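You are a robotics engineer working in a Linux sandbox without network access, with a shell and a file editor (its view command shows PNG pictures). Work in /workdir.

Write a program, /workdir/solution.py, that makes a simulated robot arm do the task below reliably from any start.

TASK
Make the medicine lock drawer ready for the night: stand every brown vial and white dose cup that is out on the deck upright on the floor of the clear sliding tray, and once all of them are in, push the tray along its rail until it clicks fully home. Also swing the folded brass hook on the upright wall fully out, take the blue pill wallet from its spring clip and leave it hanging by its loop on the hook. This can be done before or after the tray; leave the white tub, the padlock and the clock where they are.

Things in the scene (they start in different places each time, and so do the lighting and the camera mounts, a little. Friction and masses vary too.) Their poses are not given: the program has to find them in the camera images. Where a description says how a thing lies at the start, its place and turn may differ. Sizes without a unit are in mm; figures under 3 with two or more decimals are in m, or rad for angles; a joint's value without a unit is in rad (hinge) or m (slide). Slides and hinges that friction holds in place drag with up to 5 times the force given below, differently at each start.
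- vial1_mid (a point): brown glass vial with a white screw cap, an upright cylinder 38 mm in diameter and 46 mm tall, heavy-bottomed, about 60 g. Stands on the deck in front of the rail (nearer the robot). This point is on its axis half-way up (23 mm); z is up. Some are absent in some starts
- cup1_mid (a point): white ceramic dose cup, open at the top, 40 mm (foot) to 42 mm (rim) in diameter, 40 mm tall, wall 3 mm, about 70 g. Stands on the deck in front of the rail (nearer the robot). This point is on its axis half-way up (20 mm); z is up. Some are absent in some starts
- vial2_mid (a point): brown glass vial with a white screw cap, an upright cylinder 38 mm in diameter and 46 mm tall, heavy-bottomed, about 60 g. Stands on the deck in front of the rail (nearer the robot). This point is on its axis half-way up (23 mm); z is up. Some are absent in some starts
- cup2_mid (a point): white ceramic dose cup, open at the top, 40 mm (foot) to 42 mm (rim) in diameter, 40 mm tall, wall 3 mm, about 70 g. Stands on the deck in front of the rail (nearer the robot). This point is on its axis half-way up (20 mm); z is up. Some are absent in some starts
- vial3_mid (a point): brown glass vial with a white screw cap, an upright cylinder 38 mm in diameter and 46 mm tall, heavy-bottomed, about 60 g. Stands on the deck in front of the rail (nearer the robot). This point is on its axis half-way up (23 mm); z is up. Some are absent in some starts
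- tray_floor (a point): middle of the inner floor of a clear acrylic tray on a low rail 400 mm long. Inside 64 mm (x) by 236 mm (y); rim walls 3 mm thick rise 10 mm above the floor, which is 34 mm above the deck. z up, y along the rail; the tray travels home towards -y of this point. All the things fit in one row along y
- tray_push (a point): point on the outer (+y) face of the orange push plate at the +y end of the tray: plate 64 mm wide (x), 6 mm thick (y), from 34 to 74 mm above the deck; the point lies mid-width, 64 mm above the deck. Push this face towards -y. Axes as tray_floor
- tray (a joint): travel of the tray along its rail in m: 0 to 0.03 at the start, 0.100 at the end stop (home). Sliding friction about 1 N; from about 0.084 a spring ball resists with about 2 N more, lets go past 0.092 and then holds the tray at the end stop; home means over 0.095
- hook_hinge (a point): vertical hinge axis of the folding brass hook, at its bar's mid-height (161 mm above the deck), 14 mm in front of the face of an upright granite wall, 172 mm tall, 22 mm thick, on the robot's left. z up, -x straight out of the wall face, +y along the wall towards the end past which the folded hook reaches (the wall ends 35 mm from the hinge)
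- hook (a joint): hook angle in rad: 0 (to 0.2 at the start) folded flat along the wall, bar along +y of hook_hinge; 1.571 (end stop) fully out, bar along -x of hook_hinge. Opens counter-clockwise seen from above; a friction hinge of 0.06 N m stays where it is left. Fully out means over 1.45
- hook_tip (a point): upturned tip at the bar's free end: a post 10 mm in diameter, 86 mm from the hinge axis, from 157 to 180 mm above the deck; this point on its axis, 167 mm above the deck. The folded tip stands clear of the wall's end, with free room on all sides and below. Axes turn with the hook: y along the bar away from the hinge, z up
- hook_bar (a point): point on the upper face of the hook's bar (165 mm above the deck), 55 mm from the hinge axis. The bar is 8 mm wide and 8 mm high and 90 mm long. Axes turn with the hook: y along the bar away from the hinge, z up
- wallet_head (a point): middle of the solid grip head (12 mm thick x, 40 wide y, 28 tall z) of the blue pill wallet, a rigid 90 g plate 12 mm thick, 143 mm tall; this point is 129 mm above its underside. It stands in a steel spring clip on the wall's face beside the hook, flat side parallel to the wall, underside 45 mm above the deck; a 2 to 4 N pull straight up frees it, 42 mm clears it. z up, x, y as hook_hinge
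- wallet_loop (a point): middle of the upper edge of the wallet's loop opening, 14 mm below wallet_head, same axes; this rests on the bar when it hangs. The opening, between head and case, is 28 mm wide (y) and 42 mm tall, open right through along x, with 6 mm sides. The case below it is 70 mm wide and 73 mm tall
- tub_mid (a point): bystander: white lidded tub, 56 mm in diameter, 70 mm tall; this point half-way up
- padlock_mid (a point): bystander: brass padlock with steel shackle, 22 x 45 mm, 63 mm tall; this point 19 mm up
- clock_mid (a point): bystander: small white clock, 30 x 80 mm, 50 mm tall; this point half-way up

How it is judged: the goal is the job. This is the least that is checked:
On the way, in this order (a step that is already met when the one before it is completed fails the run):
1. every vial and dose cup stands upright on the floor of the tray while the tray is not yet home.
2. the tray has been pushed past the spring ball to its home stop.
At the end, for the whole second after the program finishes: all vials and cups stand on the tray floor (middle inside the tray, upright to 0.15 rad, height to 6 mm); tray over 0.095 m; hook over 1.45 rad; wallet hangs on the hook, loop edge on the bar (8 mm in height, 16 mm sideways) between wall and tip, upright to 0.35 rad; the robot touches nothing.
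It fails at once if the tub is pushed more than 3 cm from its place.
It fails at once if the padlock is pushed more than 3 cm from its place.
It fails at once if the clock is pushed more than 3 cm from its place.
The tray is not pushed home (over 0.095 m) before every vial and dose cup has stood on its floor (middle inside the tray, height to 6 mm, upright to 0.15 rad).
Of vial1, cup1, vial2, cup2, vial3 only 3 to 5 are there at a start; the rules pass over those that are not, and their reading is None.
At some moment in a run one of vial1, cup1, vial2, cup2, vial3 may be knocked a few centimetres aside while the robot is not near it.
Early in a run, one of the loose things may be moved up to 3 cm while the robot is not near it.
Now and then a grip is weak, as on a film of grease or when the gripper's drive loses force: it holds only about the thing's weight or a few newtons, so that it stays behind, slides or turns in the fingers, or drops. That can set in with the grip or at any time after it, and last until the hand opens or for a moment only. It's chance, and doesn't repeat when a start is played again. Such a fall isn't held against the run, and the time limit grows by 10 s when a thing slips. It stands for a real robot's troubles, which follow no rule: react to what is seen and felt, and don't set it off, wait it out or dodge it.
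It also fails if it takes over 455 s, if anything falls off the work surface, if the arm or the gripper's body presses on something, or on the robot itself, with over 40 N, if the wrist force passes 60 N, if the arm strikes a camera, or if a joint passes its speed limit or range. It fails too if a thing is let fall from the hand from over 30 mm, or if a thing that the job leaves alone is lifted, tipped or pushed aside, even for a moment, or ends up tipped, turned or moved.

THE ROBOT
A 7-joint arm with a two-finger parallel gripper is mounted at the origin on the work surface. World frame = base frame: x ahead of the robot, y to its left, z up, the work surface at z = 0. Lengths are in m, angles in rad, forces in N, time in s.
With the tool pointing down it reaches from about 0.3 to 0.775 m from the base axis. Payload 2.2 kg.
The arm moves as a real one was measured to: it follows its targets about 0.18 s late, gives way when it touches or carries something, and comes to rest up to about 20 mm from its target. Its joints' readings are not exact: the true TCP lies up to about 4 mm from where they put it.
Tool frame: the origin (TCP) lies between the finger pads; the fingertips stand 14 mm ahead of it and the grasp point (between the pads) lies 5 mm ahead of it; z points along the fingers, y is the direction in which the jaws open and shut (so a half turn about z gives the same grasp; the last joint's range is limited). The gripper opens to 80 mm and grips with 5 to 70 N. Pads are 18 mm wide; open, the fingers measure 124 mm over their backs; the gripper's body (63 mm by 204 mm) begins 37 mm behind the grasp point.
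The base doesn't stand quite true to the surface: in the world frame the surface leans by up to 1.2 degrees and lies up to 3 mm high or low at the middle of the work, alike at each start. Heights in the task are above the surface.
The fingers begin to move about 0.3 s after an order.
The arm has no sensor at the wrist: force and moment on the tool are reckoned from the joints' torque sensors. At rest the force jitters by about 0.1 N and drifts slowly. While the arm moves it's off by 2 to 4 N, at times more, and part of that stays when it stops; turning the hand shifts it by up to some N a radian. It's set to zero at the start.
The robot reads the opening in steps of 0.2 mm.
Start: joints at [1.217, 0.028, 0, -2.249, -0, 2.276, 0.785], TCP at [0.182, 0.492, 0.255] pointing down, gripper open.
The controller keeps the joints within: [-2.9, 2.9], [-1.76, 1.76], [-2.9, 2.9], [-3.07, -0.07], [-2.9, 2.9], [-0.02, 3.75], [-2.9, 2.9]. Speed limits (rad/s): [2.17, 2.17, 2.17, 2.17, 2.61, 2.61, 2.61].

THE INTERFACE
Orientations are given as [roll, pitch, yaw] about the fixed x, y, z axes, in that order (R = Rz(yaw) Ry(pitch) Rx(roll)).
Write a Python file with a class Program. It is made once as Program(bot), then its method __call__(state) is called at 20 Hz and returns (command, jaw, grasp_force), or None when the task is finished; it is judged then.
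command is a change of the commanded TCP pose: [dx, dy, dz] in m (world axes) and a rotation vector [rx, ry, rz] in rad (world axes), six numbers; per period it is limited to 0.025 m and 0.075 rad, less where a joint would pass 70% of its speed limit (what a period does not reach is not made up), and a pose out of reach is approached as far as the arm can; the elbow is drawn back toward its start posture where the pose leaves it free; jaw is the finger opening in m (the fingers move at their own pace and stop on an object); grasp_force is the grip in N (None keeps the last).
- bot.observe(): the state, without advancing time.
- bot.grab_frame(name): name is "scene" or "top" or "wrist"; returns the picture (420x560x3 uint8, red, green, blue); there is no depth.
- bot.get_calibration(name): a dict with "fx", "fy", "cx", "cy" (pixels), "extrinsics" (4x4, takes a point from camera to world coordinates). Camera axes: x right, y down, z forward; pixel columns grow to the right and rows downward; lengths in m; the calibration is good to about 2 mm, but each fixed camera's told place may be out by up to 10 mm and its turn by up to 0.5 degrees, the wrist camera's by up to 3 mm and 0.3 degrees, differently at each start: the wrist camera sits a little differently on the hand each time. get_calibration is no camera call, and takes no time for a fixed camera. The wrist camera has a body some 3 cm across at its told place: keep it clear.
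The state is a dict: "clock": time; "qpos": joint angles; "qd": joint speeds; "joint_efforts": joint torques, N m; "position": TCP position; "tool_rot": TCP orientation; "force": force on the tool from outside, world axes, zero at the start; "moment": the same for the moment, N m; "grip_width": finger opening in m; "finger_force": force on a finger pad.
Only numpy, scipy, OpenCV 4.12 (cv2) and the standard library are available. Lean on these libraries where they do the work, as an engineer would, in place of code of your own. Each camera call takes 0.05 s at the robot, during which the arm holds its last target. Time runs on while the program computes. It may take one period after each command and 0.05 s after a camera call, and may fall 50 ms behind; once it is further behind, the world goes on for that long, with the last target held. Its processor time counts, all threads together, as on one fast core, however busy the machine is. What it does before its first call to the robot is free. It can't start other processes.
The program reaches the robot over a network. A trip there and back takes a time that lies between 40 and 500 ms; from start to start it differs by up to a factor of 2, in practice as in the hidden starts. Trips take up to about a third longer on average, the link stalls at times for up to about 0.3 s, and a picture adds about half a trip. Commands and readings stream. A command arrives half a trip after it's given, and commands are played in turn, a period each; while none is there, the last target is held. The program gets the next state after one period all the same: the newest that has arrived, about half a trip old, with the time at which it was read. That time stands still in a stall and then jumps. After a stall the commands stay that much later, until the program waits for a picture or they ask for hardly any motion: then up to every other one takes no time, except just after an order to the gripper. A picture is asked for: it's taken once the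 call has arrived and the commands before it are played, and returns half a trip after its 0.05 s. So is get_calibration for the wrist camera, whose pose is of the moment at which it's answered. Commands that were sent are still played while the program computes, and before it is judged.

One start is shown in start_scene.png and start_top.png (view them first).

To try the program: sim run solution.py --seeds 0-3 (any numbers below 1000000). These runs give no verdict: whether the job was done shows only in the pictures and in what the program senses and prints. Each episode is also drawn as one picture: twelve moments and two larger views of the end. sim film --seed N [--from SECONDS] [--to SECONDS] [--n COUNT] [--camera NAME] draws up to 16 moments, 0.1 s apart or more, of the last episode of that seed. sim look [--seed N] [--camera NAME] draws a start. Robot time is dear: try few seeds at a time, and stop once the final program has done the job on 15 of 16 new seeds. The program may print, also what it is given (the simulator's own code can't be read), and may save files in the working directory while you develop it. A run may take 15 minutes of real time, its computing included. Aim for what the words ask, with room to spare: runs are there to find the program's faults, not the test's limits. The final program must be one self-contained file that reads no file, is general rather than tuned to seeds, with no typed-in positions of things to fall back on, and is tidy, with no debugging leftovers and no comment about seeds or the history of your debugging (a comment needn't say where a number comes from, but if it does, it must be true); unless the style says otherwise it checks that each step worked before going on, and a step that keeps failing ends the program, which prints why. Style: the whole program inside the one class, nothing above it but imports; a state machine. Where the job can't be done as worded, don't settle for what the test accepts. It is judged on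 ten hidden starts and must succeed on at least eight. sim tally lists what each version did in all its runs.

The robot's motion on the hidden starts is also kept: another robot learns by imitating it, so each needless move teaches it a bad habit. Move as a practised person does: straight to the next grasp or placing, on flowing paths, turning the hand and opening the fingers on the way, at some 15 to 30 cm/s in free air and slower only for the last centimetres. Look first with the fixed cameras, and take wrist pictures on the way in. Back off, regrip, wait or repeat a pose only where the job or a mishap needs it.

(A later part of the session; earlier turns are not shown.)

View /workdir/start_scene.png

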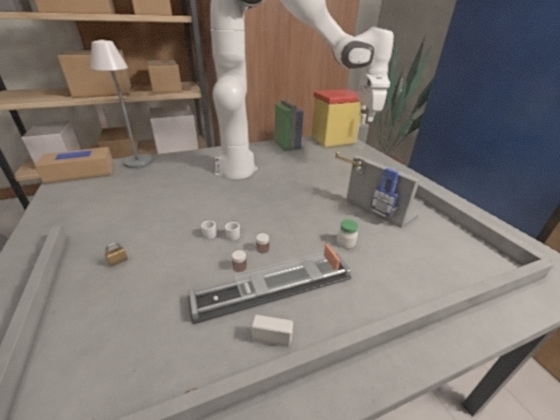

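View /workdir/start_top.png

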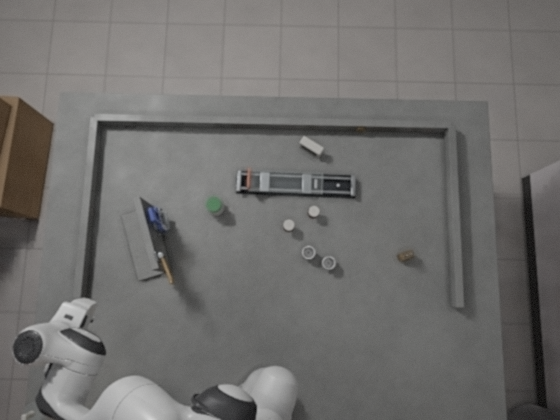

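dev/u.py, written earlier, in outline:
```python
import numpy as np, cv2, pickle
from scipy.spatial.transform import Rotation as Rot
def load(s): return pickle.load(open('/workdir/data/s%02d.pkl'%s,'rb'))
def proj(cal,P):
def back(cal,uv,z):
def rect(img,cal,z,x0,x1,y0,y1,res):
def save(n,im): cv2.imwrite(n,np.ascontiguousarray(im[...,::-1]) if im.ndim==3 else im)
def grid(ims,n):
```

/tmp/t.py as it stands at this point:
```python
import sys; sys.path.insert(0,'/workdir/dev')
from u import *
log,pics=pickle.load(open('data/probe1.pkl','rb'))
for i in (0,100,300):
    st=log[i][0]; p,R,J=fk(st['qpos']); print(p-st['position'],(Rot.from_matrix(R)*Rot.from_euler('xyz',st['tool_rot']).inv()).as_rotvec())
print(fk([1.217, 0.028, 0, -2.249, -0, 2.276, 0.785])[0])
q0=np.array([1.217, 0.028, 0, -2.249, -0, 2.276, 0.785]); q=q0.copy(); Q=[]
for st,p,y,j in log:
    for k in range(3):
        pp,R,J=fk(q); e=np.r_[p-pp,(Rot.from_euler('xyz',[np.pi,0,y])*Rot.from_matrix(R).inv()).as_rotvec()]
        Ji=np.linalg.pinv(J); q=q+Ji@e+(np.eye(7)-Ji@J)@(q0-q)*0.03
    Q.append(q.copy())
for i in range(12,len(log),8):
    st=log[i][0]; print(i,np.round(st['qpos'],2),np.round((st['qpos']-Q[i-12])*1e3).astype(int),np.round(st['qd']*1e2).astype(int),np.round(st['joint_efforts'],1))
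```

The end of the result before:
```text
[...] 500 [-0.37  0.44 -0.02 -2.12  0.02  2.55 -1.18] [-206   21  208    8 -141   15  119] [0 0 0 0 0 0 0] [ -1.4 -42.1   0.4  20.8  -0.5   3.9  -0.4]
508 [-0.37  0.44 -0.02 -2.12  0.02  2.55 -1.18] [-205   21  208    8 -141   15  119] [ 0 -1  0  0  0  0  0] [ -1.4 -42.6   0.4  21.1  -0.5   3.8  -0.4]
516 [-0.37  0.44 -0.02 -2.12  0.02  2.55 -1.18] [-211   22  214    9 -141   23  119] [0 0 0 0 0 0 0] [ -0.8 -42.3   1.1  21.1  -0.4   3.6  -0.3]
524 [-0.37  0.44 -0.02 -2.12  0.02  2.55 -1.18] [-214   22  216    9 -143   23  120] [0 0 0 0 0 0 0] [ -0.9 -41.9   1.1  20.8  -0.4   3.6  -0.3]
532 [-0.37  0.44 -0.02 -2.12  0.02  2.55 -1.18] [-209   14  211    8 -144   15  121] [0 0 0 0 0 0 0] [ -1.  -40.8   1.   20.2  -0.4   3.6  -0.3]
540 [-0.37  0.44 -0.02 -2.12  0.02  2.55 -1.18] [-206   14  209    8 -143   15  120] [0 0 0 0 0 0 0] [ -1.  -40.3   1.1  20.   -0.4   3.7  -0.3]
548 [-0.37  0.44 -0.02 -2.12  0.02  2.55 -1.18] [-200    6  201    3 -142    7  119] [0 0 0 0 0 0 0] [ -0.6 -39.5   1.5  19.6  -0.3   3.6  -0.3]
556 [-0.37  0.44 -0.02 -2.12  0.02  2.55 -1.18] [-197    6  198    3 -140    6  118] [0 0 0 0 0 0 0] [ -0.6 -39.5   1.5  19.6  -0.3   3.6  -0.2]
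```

```bash
cd /workdir; sed -i 's/L=0.2104/L=0.2056/' dev/u.py; cat > /tmp/t.py <<'E'
import sys; sys.path.insert(0,'/workdir/dev')
from u import *
from scipy.optimize import least_squares
log,pics=pickle.load(open('data/probe1.pkl','rb'))
q0=np.array([1.217, 0.028, 0, -2.249, -0, 2.276, 0.785]); q=q0.copy(); Q=[]
off=fk(q0)[0]-[0.182,0.492,0.255]
N=len(log); D=10
for i,(st,p,y,j) in enumerate(log):
    q3=log[min(i+D+3,N-1)][0]['qpos'][2]
    for k in range(3):
        pp,R,J=fk(q); e=np.r_[p+off-pp,(Rot.from_euler('xyz',[np.pi,0,y])*Rot.from_matrix(R).inv()).as_rotvec(),q3-q[2]]
        q=q+np.linalg.solve(np.vstack([J,np.eye(7)[2]]),e)
    Q.append(q.copy())
Q=np.array(Q); M=np.array([l[0]['qpos'] for l in log])
for i in [55,95,135,185,225,277,317,369]+list(range(384,N,14)):
    print(i,np.round((M[i]-Q[i-D])*1e3,1),np.round((M[i]-M[i-30])*1e3).astype(int),np.round(log[i][0]['force'],1))
E
python3 /tmp/t.py
```

```text
55 [ 49.2 -11.  -44.4 -32.4   1.9  36.3  22.7] [-261  -11 -104   34    0  -25 -581] [-2.7  1.8 -2.3]
95 [ 33.3  -7.7 -28.9 -32.1 -12.2  37.3  23.9] [-156  179   20  226   13  -51 -148] [-4.9 -0.6 -1.3]
135 [ 19.4  -6.4 -15.4 -29.8 -12.7  30.8  26.1] [-77 228  41 222   6   0 -33] [-3.4  0.2 -0.2]
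185 [ 27.2  26.4 -21.3  17.1  12.   -7.8  20. ] [-155 -407  -50 -534  -21  125 -191] [-2.7  1.3 -1.5]
225 [ 13.8   9.9  -9.5  -7.7 -22.    4.7  36.3] [-32 256  33 -79   0 338  -7] [-3.8 -0.6 -0. ]
277 [ 16.9 -11.5 -12.2 -37.1 -12.8  36.5  27.2] [-174  356  -10  683   24 -333 -187] [-3.5 -0.3 -0.1]
317 [  8.9  -7.7  -4.6 -24.6  -3.1   7.9  21.5] [-15 101  17   6   0  75   0] [-4.4  1.5 -0.2]
369 [ 3.9 27.5 -2.9 22.5 -9.8 -8.9 26. ] [-238 -189  -19 -324    0  129 -265] [-3.2  0.6 -1.7]
384 [ 4.2 23.5 -0.4 15.3 -8.8 -5.6 23.9] [-59 -30   0 -52   0  21 -63] [-3.6 -0.6 -1. ]
398 [ 4.6 19.5 -1.8  8.3 -4.  -2.5 19.3] [-5  0 10  0  0  1  0] [-3.9 -0.5 -0.7]
412 [ 3.6 15.5 -0.7  1.2 -0.4  0.6 15.5] [-10   0  12   0   0   0   0] [-3.6 -0.4 -0.8]
426 [ 5.  11.4 -0.6 -5.9  3.3  3.9 11.6] [-8  0 12  0  0  1  0] [-3.7 -1.  -0.9]
440 [ 4.2 19.7 -0.   8.3  5.  -2.1 13.1] [-9  0  9  0  0  0  0] [-3.3  0.5 -0.7]
454 [ 4.6 27.9 -0.4 22.4  6.3 -8.1 14.5] [-11   0   5   0  -1   0   0] [-2.7  0.8 -0.2]
468 [ 3.2 28.5  0.  23.1  9.6 -8.6  5.2] [-5 -3  8 -5 -1  2  0] [-2.7 -0.5 -0.5]
482 [ 4.8 24.9  0.  17.1  8.3 -6.  11.7] [-6 -3  7 -5 -2  2  0] [-2.6  0.6 -0.2]
496 [ 6.4 21.5 -0.  11.2  6.9 -3.4 18.1] [-10  -1   0  -1  -3   0   0] [-3.7  1.   0.3]
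510 [ 4.6 28.9  0.  11.7  6.5  4.6 17.8] [-9 -1  0  0 -3  0  0] [-3.6  1.6 -0. ]
524 [ 4.5 18.8  0.  11.5  5.8  0.5 18. ] [-5 -7  0  0 -2  0  0] [-4.   0.6 -0. ]
538 [ 4.6 14.5 -0.  10.5  5.4 -3.4 18.1] [ 0 -7  0 -1 -1  0  0] [-3.9  0.8  0.6]
552 [  4.6   5.9  -0.1   5.9   4.8 -11.4  18.2] [ 0  0  0 -5 -1  0  0] [-3.5 -0.3  1.2]
```

```bash
cd /workdir; cat >> /tmp/t.py <<'E'
print()
for kx in (400,750):
  print(kx)
  for i in [55,95,135,185,225,277,317,369]+list(range(384,N,14)):
    J=fk(M[i])[2]; K=J.T@np.diag([kx]*3+[15]*3)@J+np.diag([40,30,50,25,35,25,10])
    print(i,np.round(K@(Q[i-D]-M[i]),2),np.round((M[i]-M[i-14])*1e3).astype(int), np.round(log[i][0]['joint_efforts'],2))
E
python3 /tmp/t.py | tail -44
```

```text
400
55 [-2.29 -0.66  1.9   2.22 -0.42 -0.58 -0.51] [-40   8  34   9   0  -3 -20] [ -2.69 -29.32  -0.77  25.05  -0.25   2.09  -0.54]
95 [-1.34 -1.12  1.44  2.23  0.44 -0.63 -0.43] [-35  40  21  48   4 -13 -17] [ -2.39 -36.23  -1.21  26.49   0.82   2.97  -0.31]
135 [-0.8  -1.45  0.78  2.29  0.47 -0.36 -0.47] [-22  35  21  40   0   0  -2] [ -2.51 -42.79  -1.3   25.28   0.67   2.68  -0.4 ]
185 [-1.43 -2.04  0.76  0.34 -0.86  0.42 -0.54] [-17 -30   9 -36  -2   9  -9] [ -2.1  -28.12  -0.1   22.26  -0.51   3.46  -0.53]
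225 [-0.59 -2.16  0.42  2.3   0.68  0.72 -0.55] [-15  42  15   0   0  35   0] [ -1.46 -32.01   0.21  20.15   0.95   3.83  -0.4 ]
277 [-0.9  -1.12  0.45  2.37  0.44 -0.5  -0.47] [-13  53   5  86   0 -35  -8] [ -1.4  -46.85  -0.04  25.04   0.92   2.63  -0.34]
317 [-0.77 -1.67 -0.22  2.63 -0.07  0.66 -0.43] [-6 12  6  6  0  9  0] [ -2.46 -49.1   -0.71  24.65  -0.17   3.89  -0.33]
369 [ 0.09 -2.71  0.38  0.36  0.21  0.49 -0.5 ] [-54 -27  -3 -45   0  17 -56] [ -0.33 -43.23   0.43  20.44   0.48   3.73  -0.41]
384 [-0.38 -2.76 -0.24  0.89  0.18  0.57 -0.43] [0 0 4 0 0 0 0] [ -0.46 -42.82   1.24  20.64   0.39   3.68  -0.22]
398 [-0.29 -2.82 -0.07  1.43 -0.01  0.64 -0.38] [-5  0  5  0  0  0  0] [ -0.46 -42.81   1.37  20.77   0.18   3.78  -0.19]
412 [-0.31 -2.87 -0.2   1.96 -0.15  0.72 -0.34] [-5  0  6  0  0  0  0] [ -0.56 -42.69   1.34  21.07  -0.02   3.71  -0.15]
426 [-0.64 -2.91 -0.5   2.48 -0.29  0.78 -0.27] [-3  0  5  0  0  0  0] [ -0.24 -42.69   1.79  21.99  -0.06   3.68  -0.04]
440 [-0.56 -2.83 -0.5   1.43 -0.4   0.63 -0.33] [-5  0  3  0  0  0  0] [ -1.09 -42.7    0.87  21.11  -0.37   3.72  -0.17]
454 [-0.56 -2.76 -0.46  0.38 -0.48  0.48 -0.37] [-5  0  2  0 -1  0  0] [ -1.34 -42.36   0.59  19.81  -0.48   3.59  -0.24]
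468 [-0.5  -2.8  -0.48  0.37 -0.54  0.5  -0.2 ] [-1 -3  6 -5 -1  2  0] [ -0.47 -42.28   1.33  19.6   -0.33   3.46  -0.02]
482 [-0.69 -2.8  -0.62  0.79 -0.55  0.55 -0.32] [-5  0  0  0 -1  0  0] [ -1.04 -42.23   0.68  20.07  -0.48   3.56  -0.22]
496 [-0.9  -2.83 -0.78  1.22 -0.55  0.61 -0.44] [-5  0  0  0 -1  0  0] [ -1.04 -42.26   0.7   20.91  -0.48   3.86  -0.36]
510 [-0.55 -3.82 -0.48  1.67 -0.53  0.5  -0.46] [-2 -1  0  0 -1  0  0] [ -1.38 -42.93   0.44  21.24  -0.52   3.71  -0.36]
524 [-0.56 -2.05 -0.48  0.52 -0.5   0.21 -0.45] [ 0 -6  0  0  0  0  0] [ -0.89 -41.93   1.11  20.79  -0.4    3.61  -0.31]
538 [-0.58 -1.55 -0.49  0.35 -0.48  0.28 -0.45] [ 0  0  0 -1  0  0  0] [ -1.03 -40.83   1.02  20.21  -0.42   3.62  -0.3 ]
552 [-0.58 -0.93 -0.49  0.51 -0.46  0.61 -0.45] [ 0  0  0 -4  0  0  0] [ -0.63 -39.55   1.5   19.59  -0.32   3.62  -0.25]
750
55 [-2.82 -1.72  1.38  3.64 -0.53 -0.1  -0.51] [-40   8  34   9   0  -3 -20] [ -2.69 -29.32  -0.77  25.05  -0.25   2.09  -0.54]
95 [-1.5  -2.45  1.24  3.65  0.4  -0.18 -0.43] [-35  40  21  48   4 -13 -17] [ -2.39 -36.23  -1.21  26.49   0.82   2.97  -0.31]
135 [-1.01 -2.97  0.53  3.74  0.43  0.11 -0.47] [-22  35  21  40   0   0  -2] [ -2.51 -42.79  -1.3   25.28   0.67   2.68  -0.4 ]
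185 [-2.02 -2.92  0.18  0.79 -0.97  0.38 -0.54] [-17 -30   9 -36  -2   9  -9] [ -2.1  -28.12  -0.1   22.26  -0.51   3.46  -0.53]
225 [-0.79 -3.62  0.19  3.98  0.68  1.29 -0.55] [-15  42  15   0   0  35   0] [ -1.46 -32.01   0.21  20.15   0.95   3.83  -0.4 ]
277 [-1.26 -2.54  0.04  3.78  0.38  0.01 -0.47] [-13  53   5  86   0 -35  -8] [ -1.4  -46.85  -0.04  25.04   0.92   2.63  -0.34]
317 [-1.33 -3.21 -0.81  4.27 -0.13  1.3  -0.43] [-6 12  6  6  0  9  0] [ -2.46 -49.1   -0.71  24.65  -0.17   3.89  -0.33]
369 [ 0.1  -4.17  0.35  0.97  0.21  0.55 -0.5 ] [-54 -27  -3 -45   0  17 -56] [ -0.33 -43.23   0.43  20.44   0.48   3.73  -0.41]
384 [-0.73 -4.38 -0.65  1.83  0.15  0.76 -0.43] [0 0 4 0 0 0 0] [ -0.46 -42.82   1.24  20.64   0.39   3.68  -0.22]
398 [-0.55 -4.6  -0.38  2.68 -0.03  0.97 -0.38] [-5  0  5  0  0  0  0] [ -0.46 -42.81   1.37  20.77   0.18   3.78  -0.19]
412 [-0.61 -4.8  -0.56  3.52 -0.17  1.18 -0.34] [-5  0  6  0  0  0  0] [ -0.56 -42.69   1.34  21.07  -0.02   3.71  -0.15]
426 [-1.15 -4.98 -1.08  4.34 -0.33  1.38 -0.27] [-3  0  5  0  0  0  0] [ -0.24 -42.69   1.79  21.99  -0.06   3.68  -0.04]
440 [-1.08 -4.62 -1.07  2.68 -0.43  0.96 -0.33] [-5  0  3  0  0  0  0] [ -1.09 -42.7    0.87  21.11  -0.37   3.72  -0.17]
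454 [-1.09 -4.26 -1.05  1.02 -0.52  0.55 -0.37] [-5  0  2  0 -1  0  0] [ -1.34 -42.36   0.59  19.81  -0.48   3.59  -0.24]
468 [-0.96 -4.32 -0.98  1.01 -0.57  0.56 -0.2 ] [-1 -3  6 -5 -1  2  0] [ -0.47 -42.28   1.33  19.6   -0.33   3.46  -0.02]
482 [-1.31 -4.42 -1.3   1.67 -0.59  0.72 -0.32] [-5  0  0  0 -1  0  0] [ -1.04 -42.23   0.68  20.07  -0.48   3.56  -0.22]
496 [-1.69 -4.56 -1.64  2.35 -0.61  0.89 -0.44] [-5  0  0  0 -1  0  0] [ -1.04 -42.26   0.7   20.91  -0.48   3.86  -0.36]
510 [-1.11 -6.23 -1.11  3.21 -0.57  0.87 -0.46] [-2 -1  0  0 -1  0  0] [ -1.38 -42.93   0.44  21.24  -0.52   3.71  -0.36]
524 [-1.12 -3.26 -1.1   1.13 -0.54  0.31 -0.45] [ 0 -6  0  0  0  0  0] [ -0.89 -41.93   1.11  20.79  -0.4    3.61  -0.31]
538 [-1.15 -2.43 -1.12  0.79 -0.52  0.36 -0.45] [ 0  0  0 -1  0  0  0] [ -1.03 -40.83   1.02  20.21  -0.42   3.62  -0.3 ]
552 [-1.16 -1.44 -1.11  0.93 -0.5   0.74 -0.45] [ 0  0  0 -4  0  0  0] [ -0.63 -39.55   1.5   19.59  -0.32   3.62  -0.25]
```

```bash
cd /workdir; python3 - <<'E'
s=open('/tmp/t.py').read()
s=s.replace("off=fk(q0)[0]-[0.182,0.492,0.255]","off=log[0][0]['position']-[0.182,0.492,0.255]; R0=Rot.from_euler('xyz',log[0][0]['tool_rot'])")
s=s.replace("Rot.from_euler('xyz',[np.pi,0,y])*","Rot.from_euler('z',y-1.217)*R0*").replace("(400,750)","(400,)").replace(", np.round(log[i][0]['joint_efforts'],2))",")")
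open('/tmp/t.py','w').write(s)
E
python3 /tmp/t.py | tail -22
```

```text
400
55 [-2.3  -0.    1.86  1.67 -0.64 -0.68 -0.48] [-40   8  34   9   0  -3 -20]
95 [-1.36 -0.43  1.4   1.68  0.2  -0.7  -0.39] [-35  40  21  48   4 -13 -17]
135 [-0.83 -0.7   0.71  1.76  0.22 -0.44 -0.44] [-22  35  21  40   0   0  -2]
185 [-1.47 -1.43  0.69 -0.16 -1.15  0.43 -0.49] [-17 -30   9 -36  -2   9  -9]
225 [-0.65 -1.5   0.36  1.94  0.29  0.73 -0.46] [-15  42  15   0   0  35   0]
277 [-0.95 -0.39  0.35  1.9   0.15 -0.46 -0.43] [-13  53   5  86   0 -35  -8]
317 [-0.84 -0.91 -0.34  2.21 -0.37  0.69 -0.38] [-6 12  6  6  0  9  0]
369 [ 0.01 -2.04  0.27  0.   -0.11  0.64 -0.43] [-54 -27  -3 -45   0  17 -56]
384 [-0.46 -2.1  -0.35  0.54 -0.14  0.71 -0.36] [0 0 4 0 0 0 0]
398 [-0.37 -2.16 -0.18  1.08 -0.33  0.78 -0.32] [-5  0  5  0  0  0  0]
412 [-0.39 -2.21 -0.32  1.61 -0.47  0.86 -0.27] [-5  0  6  0  0  0  0]
426 [-0.72 -2.25 -0.62  2.13 -0.61  0.92 -0.2 ] [-3  0  5  0  0  0  0]
440 [-0.65 -2.17 -0.61  1.07 -0.72  0.77 -0.26] [-5  0  3  0  0  0  0]
454 [-0.65 -2.09 -0.58  0.02 -0.81  0.62 -0.31] [-5  0  2  0 -1  0  0]
468 [-0.6  -2.13 -0.6   0.01 -0.87  0.63 -0.13] [-1 -3  6 -5 -1  2  0]
482 [-0.78 -2.13 -0.74  0.43 -0.88  0.69 -0.25] [-5  0  0  0 -1  0  0]
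496 [-0.98 -2.16 -0.9   0.87 -0.88  0.75 -0.37] [-5  0  0  0 -1  0  0]
510 [-0.63 -3.15 -0.6   1.31 -0.86  0.64 -0.39] [-2 -1  0  0 -1  0  0]
524 [-0.64 -1.38 -0.6   0.16 -0.83  0.35 -0.38] [ 0 -6  0  0  0  0  0]
538 [-0.66 -0.89 -0.61  0.   -0.81  0.42 -0.38] [ 0  0  0 -1  0  0  0]
552 [-0.67 -0.27 -0.61  0.16 -0.79  0.75 -0.37] [ 0  0  0 -4  0  0  0]
```

```bash
cd /workdir; cat > /tmp/t.py <<'E'
import sys; sys.path.insert(0,'/workdir/dev')
from u import *
log,pics=pickle.load(open('data/probe1.pkl','rb'))
z=lambda im,x,y:cv2.resize(im[y:y+130,x:x+300],None,fx=3,fy=3,interpolation=cv2.INTER_CUBIC)
save('/tmp/a.png',grid([z(pics[0][0],160,150),z(pics[1][0],0,90),z(pics[1][0],260,130),z(pics[2][0],180,205)],2))
E
python3 /tmp/t.py
```

View /tmp/a.png

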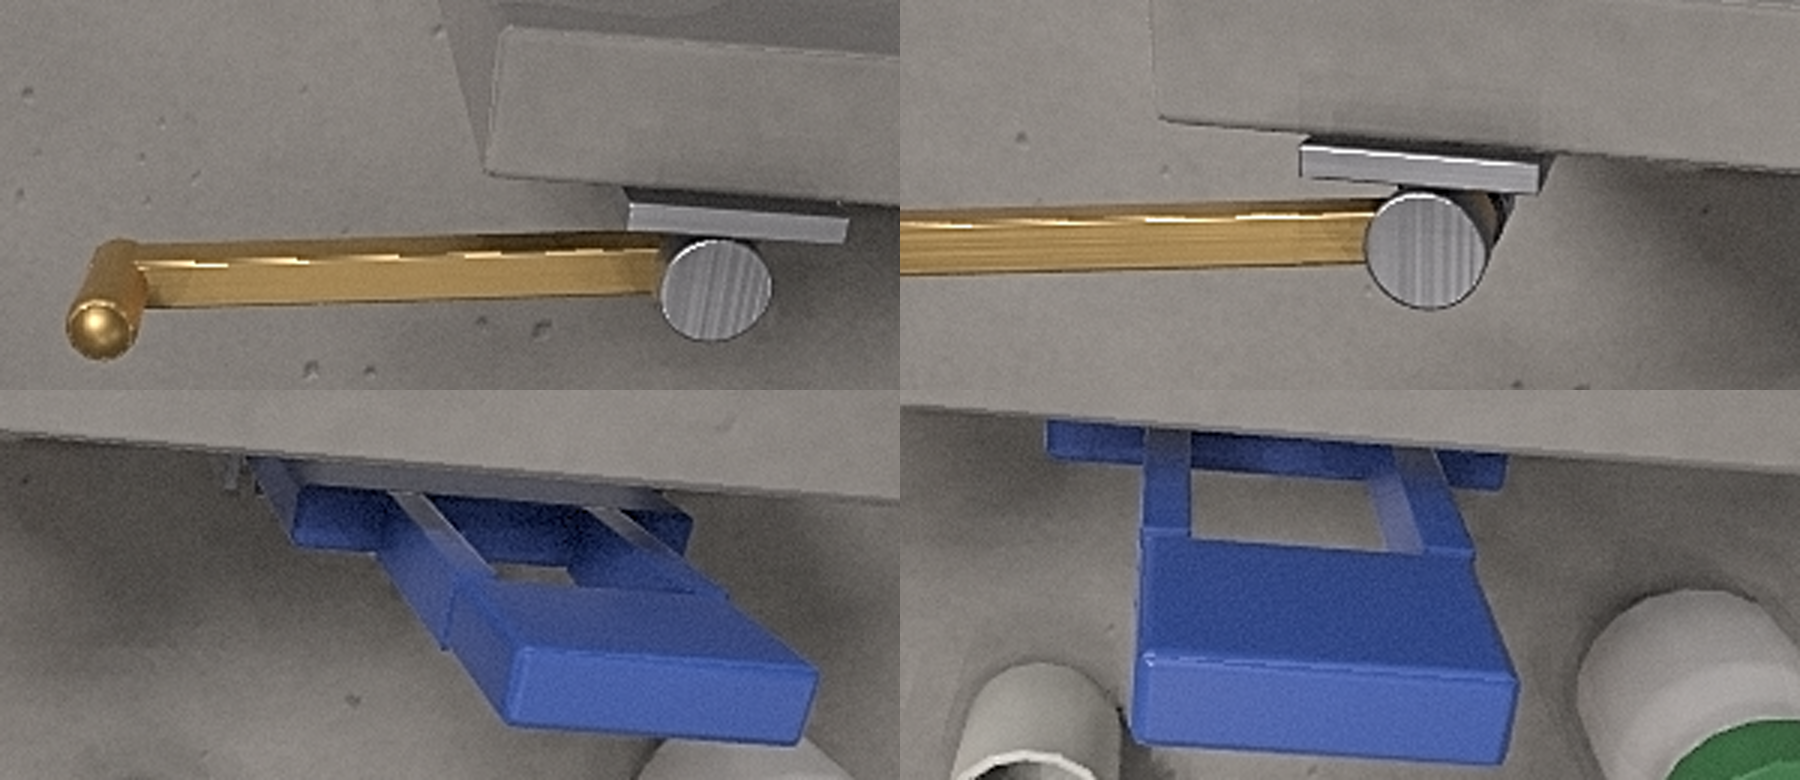

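```bash
cd /workdir; cat > /tmp/t.py <<'E'
import sys; sys.path.insert(0,'/workdir/dev')
from u import *
from scipy.optimize import least_squares
log,pics=pickle.load(open('data/probe1.pkl','rb'))
C=[p[2] for p in pics]
def tri(obs):
    r=least_squares(lambda P:np.concatenate([proj(C[k],P)-uv for k,uv in obs]),[.5,.3,.17]); print(r.x,np.round(r.fun,1)); return r.x
px=lambda x0,y0,u,v:np.array([x0+(u+.5)/3-.5,y0+(v+.5)/3-.5])
H=tri([(0,px(160,150,716,289)),(1,px(0,90,1427-900,250))])
a=tri([(1,px(260,130,508,724-390)),(2,px(180,205,1135-900,742-390))])
b=tri([(1,px(260,130,800,744-390)),(2,px(180,205,1506-900,764-390))])
w=tri([(0,px(160,150,484,175)),(1,px(0,90,1158-900,120))])
print(np.linalg.norm(a-b), b-a)
w2=back(C[2],np.array([1664-1120,236.]),w[2]); print(w2)
y=(w-w2); y[2]=0; print(np.linalg.norm(y)); y/=np.linalg.norm(y); x=np.cross(y,[0,0,1]); print(x,y)
for p in (a,b,(a+b)/2,w,w2): print([(p-H)@x,(p-H)@y,p[2]])
print(back(C[0],px(160,150,100,325),0.176)-H, np.linalg.norm(back(C[0],px(160,150,661,289),H[2])-back(C[0],px(160,150,771,289),H[2])))
tri([(3,[298,611-420]),(4,[885-560,694-420])])
tri([(1,[868-560,307]),(2,[1343-1120,349]),(3,[434,501-420])])
# carriages
for uv in [((1385-1120,478-420),(271,914-840)),((1529-1120,470-420),(473,902-840)),((1389-1120,546-420),(277,1004-840))]:
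    tri([(5,uv[0]),(6,uv[1])])
E
python3 /tmp/t.py; cat > /tmp/t2.py <<'E'
import sys; sys.path.insert(0,'/workdir/dev')
from u import *
ims=[]
for s in range(12):
    d=load(s); im=rect(d['top'],d['top_cal'],0.06,0.45,0.85,-0.25,0.3,0.002).astype(np.float32)
    r,g,b=cv2.split(im/np.median(im,(0,1))); f=cv2.blur(np.minimum(r-g,r-2*g+b),(3,29)); _,m,_,(j,i)=cv2.minMaxLoc(f); x,y=0.85-i*.002,0.3-j*.002
    f[:,max(j-8,0):j+8]=0; print(s,x,y,m,f.max())
    ims.append(np.clip(rect(d['top'],d['top_cal'],0.03,x-.07,x+.07,y-.43,y+.1,0.001)*1.3,0,255).astype(np.uint8)[:139,:529])
save('/tmp/a.png',grid(ims,3))
E
python3 /tmp/t2.py
```

View /tmp/a.png

```text
[0.4641 0.2971 0.174 ] [ 0.9 -3.4 -0.9  3.2]
[0.562  0.2755 0.1891] [-1.9 -3.6  1.5  2.9]
[0.6014 0.2707 0.1875] [-1.9 -3.   1.5  2.4]
[0.4312 0.3146 0.1726] [ 1.  -3.5 -0.9  3.3]
0.039805968486040705 [ 0.0395 -0.0048 -0.0017]
[0.656  0.2965 0.1726]
0.22555059501093627
[ 0.0805  0.9968 -0.    ] [-0.9968  0.0805  0.    ]
[np.float64(-0.013667672738570271), np.float64(-0.09923814393951291), np.float64(0.18912440007553252)]
[np.float64(-0.01525949067016722), np.float64(-0.138977094011018), np.float64(0.18745194977769425)]
[np.float64(-0.014463581704368773), np.float64(-0.11910761897526545), np.float64(0.18828817492661337)]
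[np.float64(0.014811024407342034), np.float64(0.03426228471775597), np.float64(0.1725672167063395)]
[np.float64(0.014811024407342038), np.float64(-0.1912883102931803), np.float64(0.1725672167063395)]
[-0.0876 -0.0041  0.002 ] 0.015652910870666465
[0.4598 0.0734 0.0177] [ 1.4 -0.5 -0.9  0.3]
[0.5318 0.1468 0.043 ] [ 2.4 -0.2  2.4  2.6 -3.6 -1.9]
[ 1072.5117  7293.2606 79424.3028] [-1.8  5.8  1.8 -5.8]
[-105574.5707   24175.0149  311333.0792] [ 27.    3.7 -26.7  -3.8]
[  1599.1576  69650.6768 270426.3685] [ -0.5  16.9   0.6 -17. ]
0 0.69 0.07399999999999998 0.14256136119365692 0.015384254
1 0.694 -0.014000000000000012 0.19717390835285187 0.02694319
2 0.688 -0.057999999999999996 0.10158418864011765 0.016284969
3 0.6659999999999999 0.09999999999999998 0.18557533621788025 0.027212031
4 0.694 0.035999999999999976 0.1607699692249298 0.018034246
5 0.69 -0.03400000000000003 0.17378972470760345 0.014096877
6 0.6759999999999999 -0.10800000000000004 0.10827821493148804 0.010019777
7 0.624 -0.04200000000000004 0.11256996542215347 0.009719086
8 0.578 -0.04600000000000004 0.132878378033638 0.00932731
9 0.726 0.06199999999999997 0.18194317817687988 0.02697752
10 0.6459999999999999 0.006000000000000005 0.1854478418827057 0.011890604
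11 0.6559999999999999 0.148 0.2369525134563446 0.055602632
```

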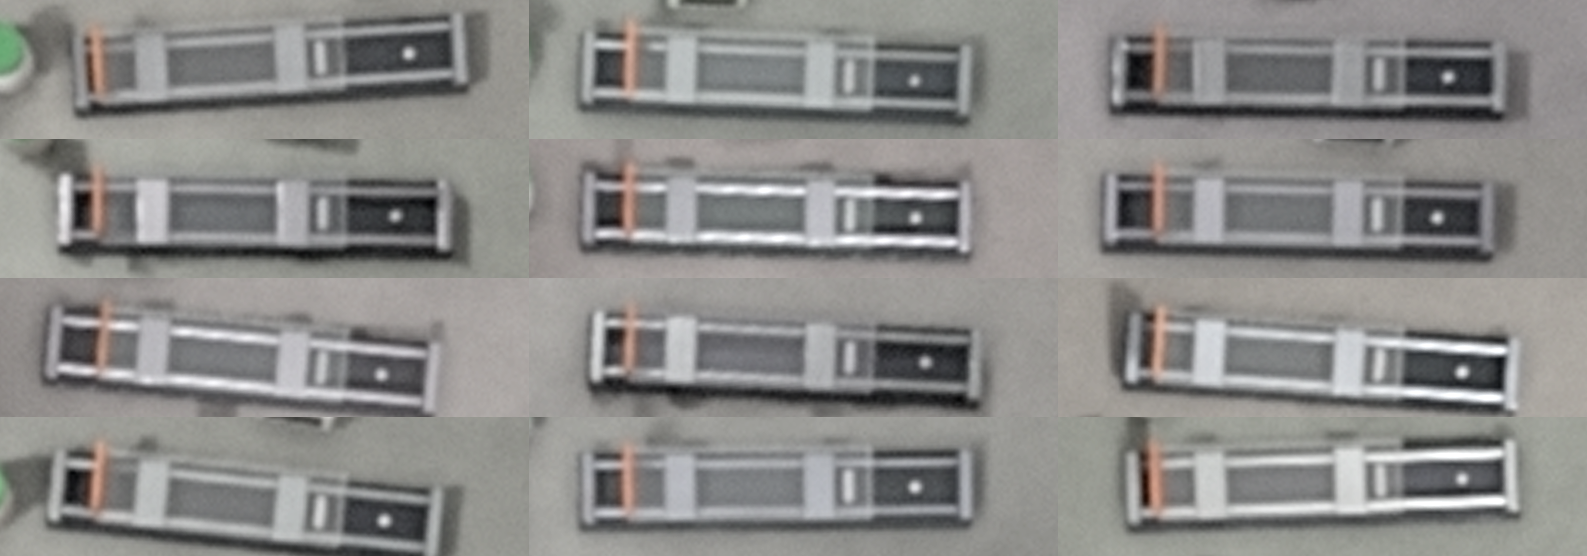

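```bash
cd /workdir; cat > /tmp/t.py <<'E'
import sys; sys.path.insert(0,'/workdir/dev')
from u import *
ims=[]
for s in range(12):
    w=load(s)['wrist']; ims.append(cv2.resize(np.hstack([w[340:,70:200],w[340:,470:]]),None,fx=2.5,fy=2.5,interpolation=cv2.INTER_CUBIC))
save('/tmp/a.png',grid(ims,3))
# deck speckle registration between wrist views
log,pics=pickle.load(open('data/probe1.pkl','rb'))
def R(k,box): 
    g=cv2.cvtColor(rect(pics[k][0],pics[k][2],0,*box,0.0005),cv2.COLOR_RGB2GRAY); return g
for a,b,box in [(3,4,(0.35,0.57,0.0,0.2)),(5,6,(0.57,0.79,-0.1,0.1)),(0,1,(0.3,0.7,0.0,0.4))]:
    save('/tmp/r%d.png'%a,np.clip((np.dstack([R(a,box),R(b,box),R(b,box)]).astype(float)-60)*2.2,0,255).astype(np.uint8))
save('/tmp/b.png',np.hstack([cv2.resize(cv2.imread('/tmp/r%d.png'%a)[...,::-1],(800,880)) for a in (3,5)]))
E
python3 /tmp/t.py
```

View /tmp/a.png

View /tmp/b.png

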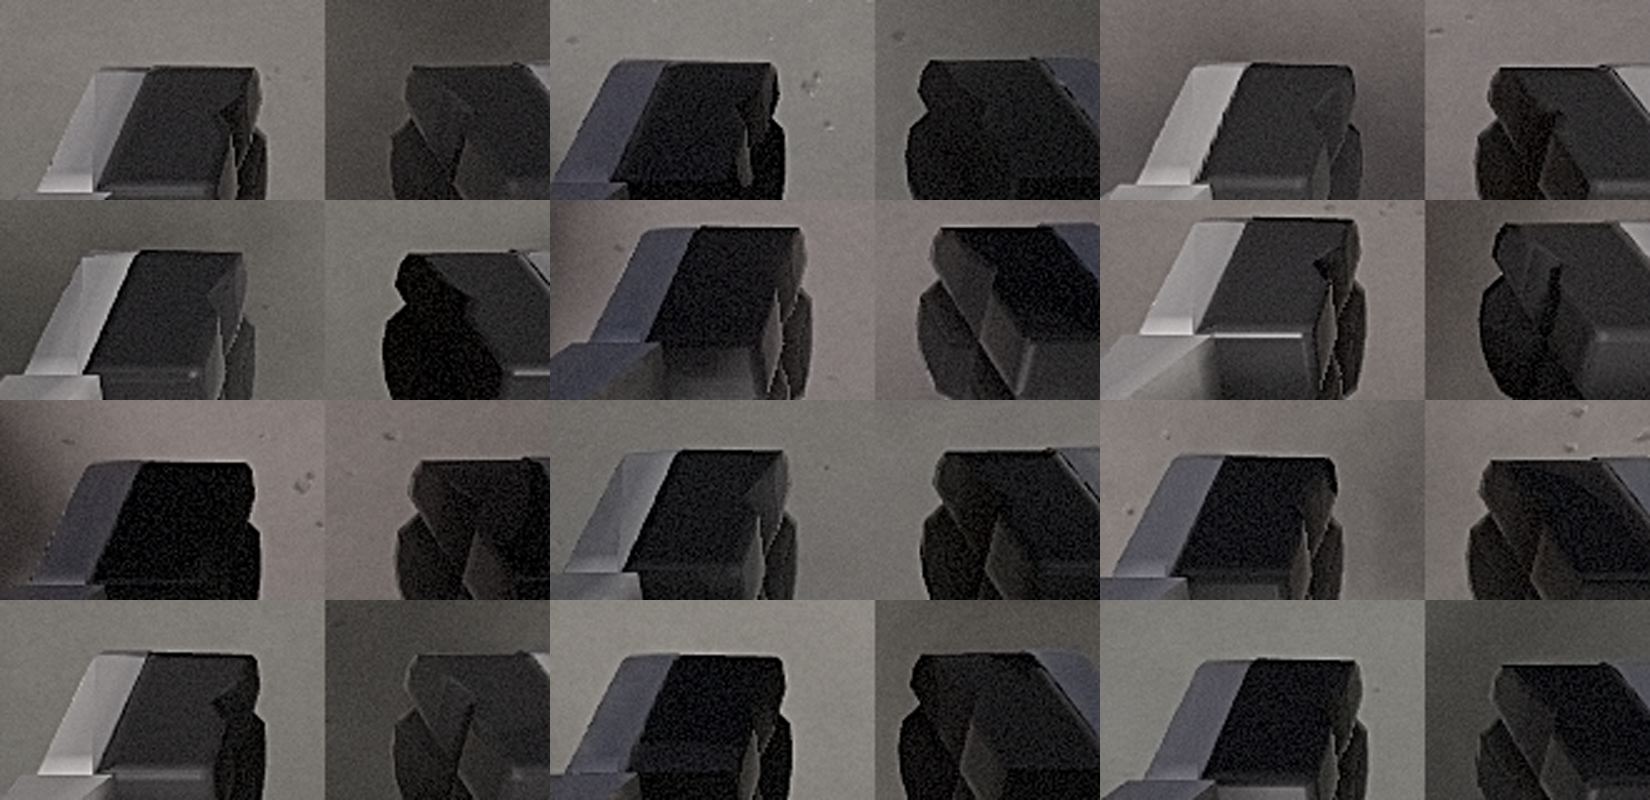

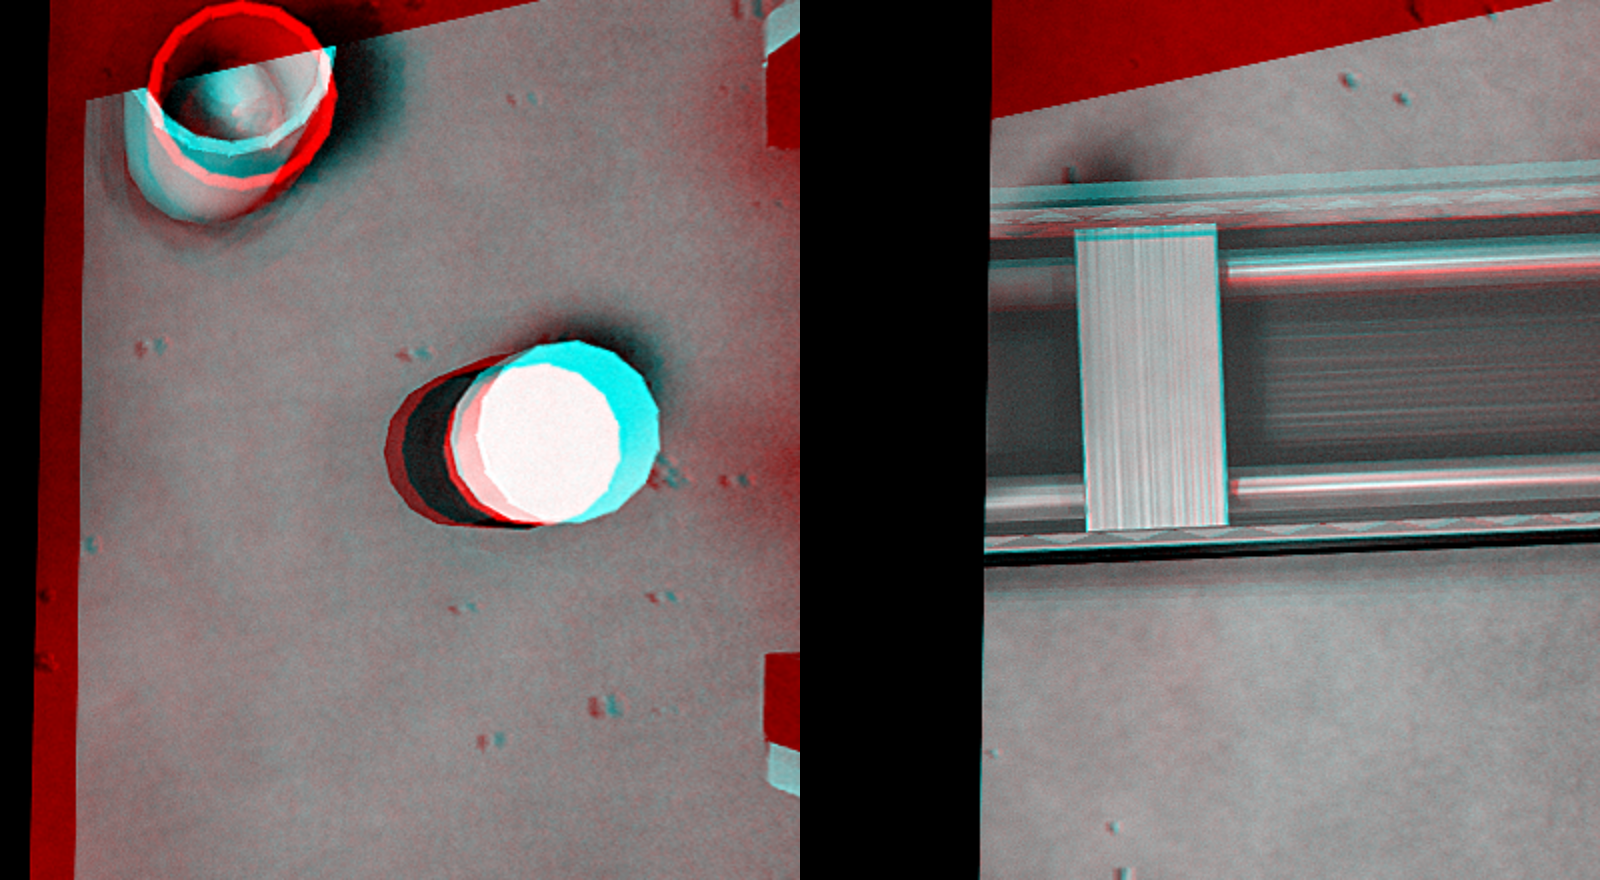

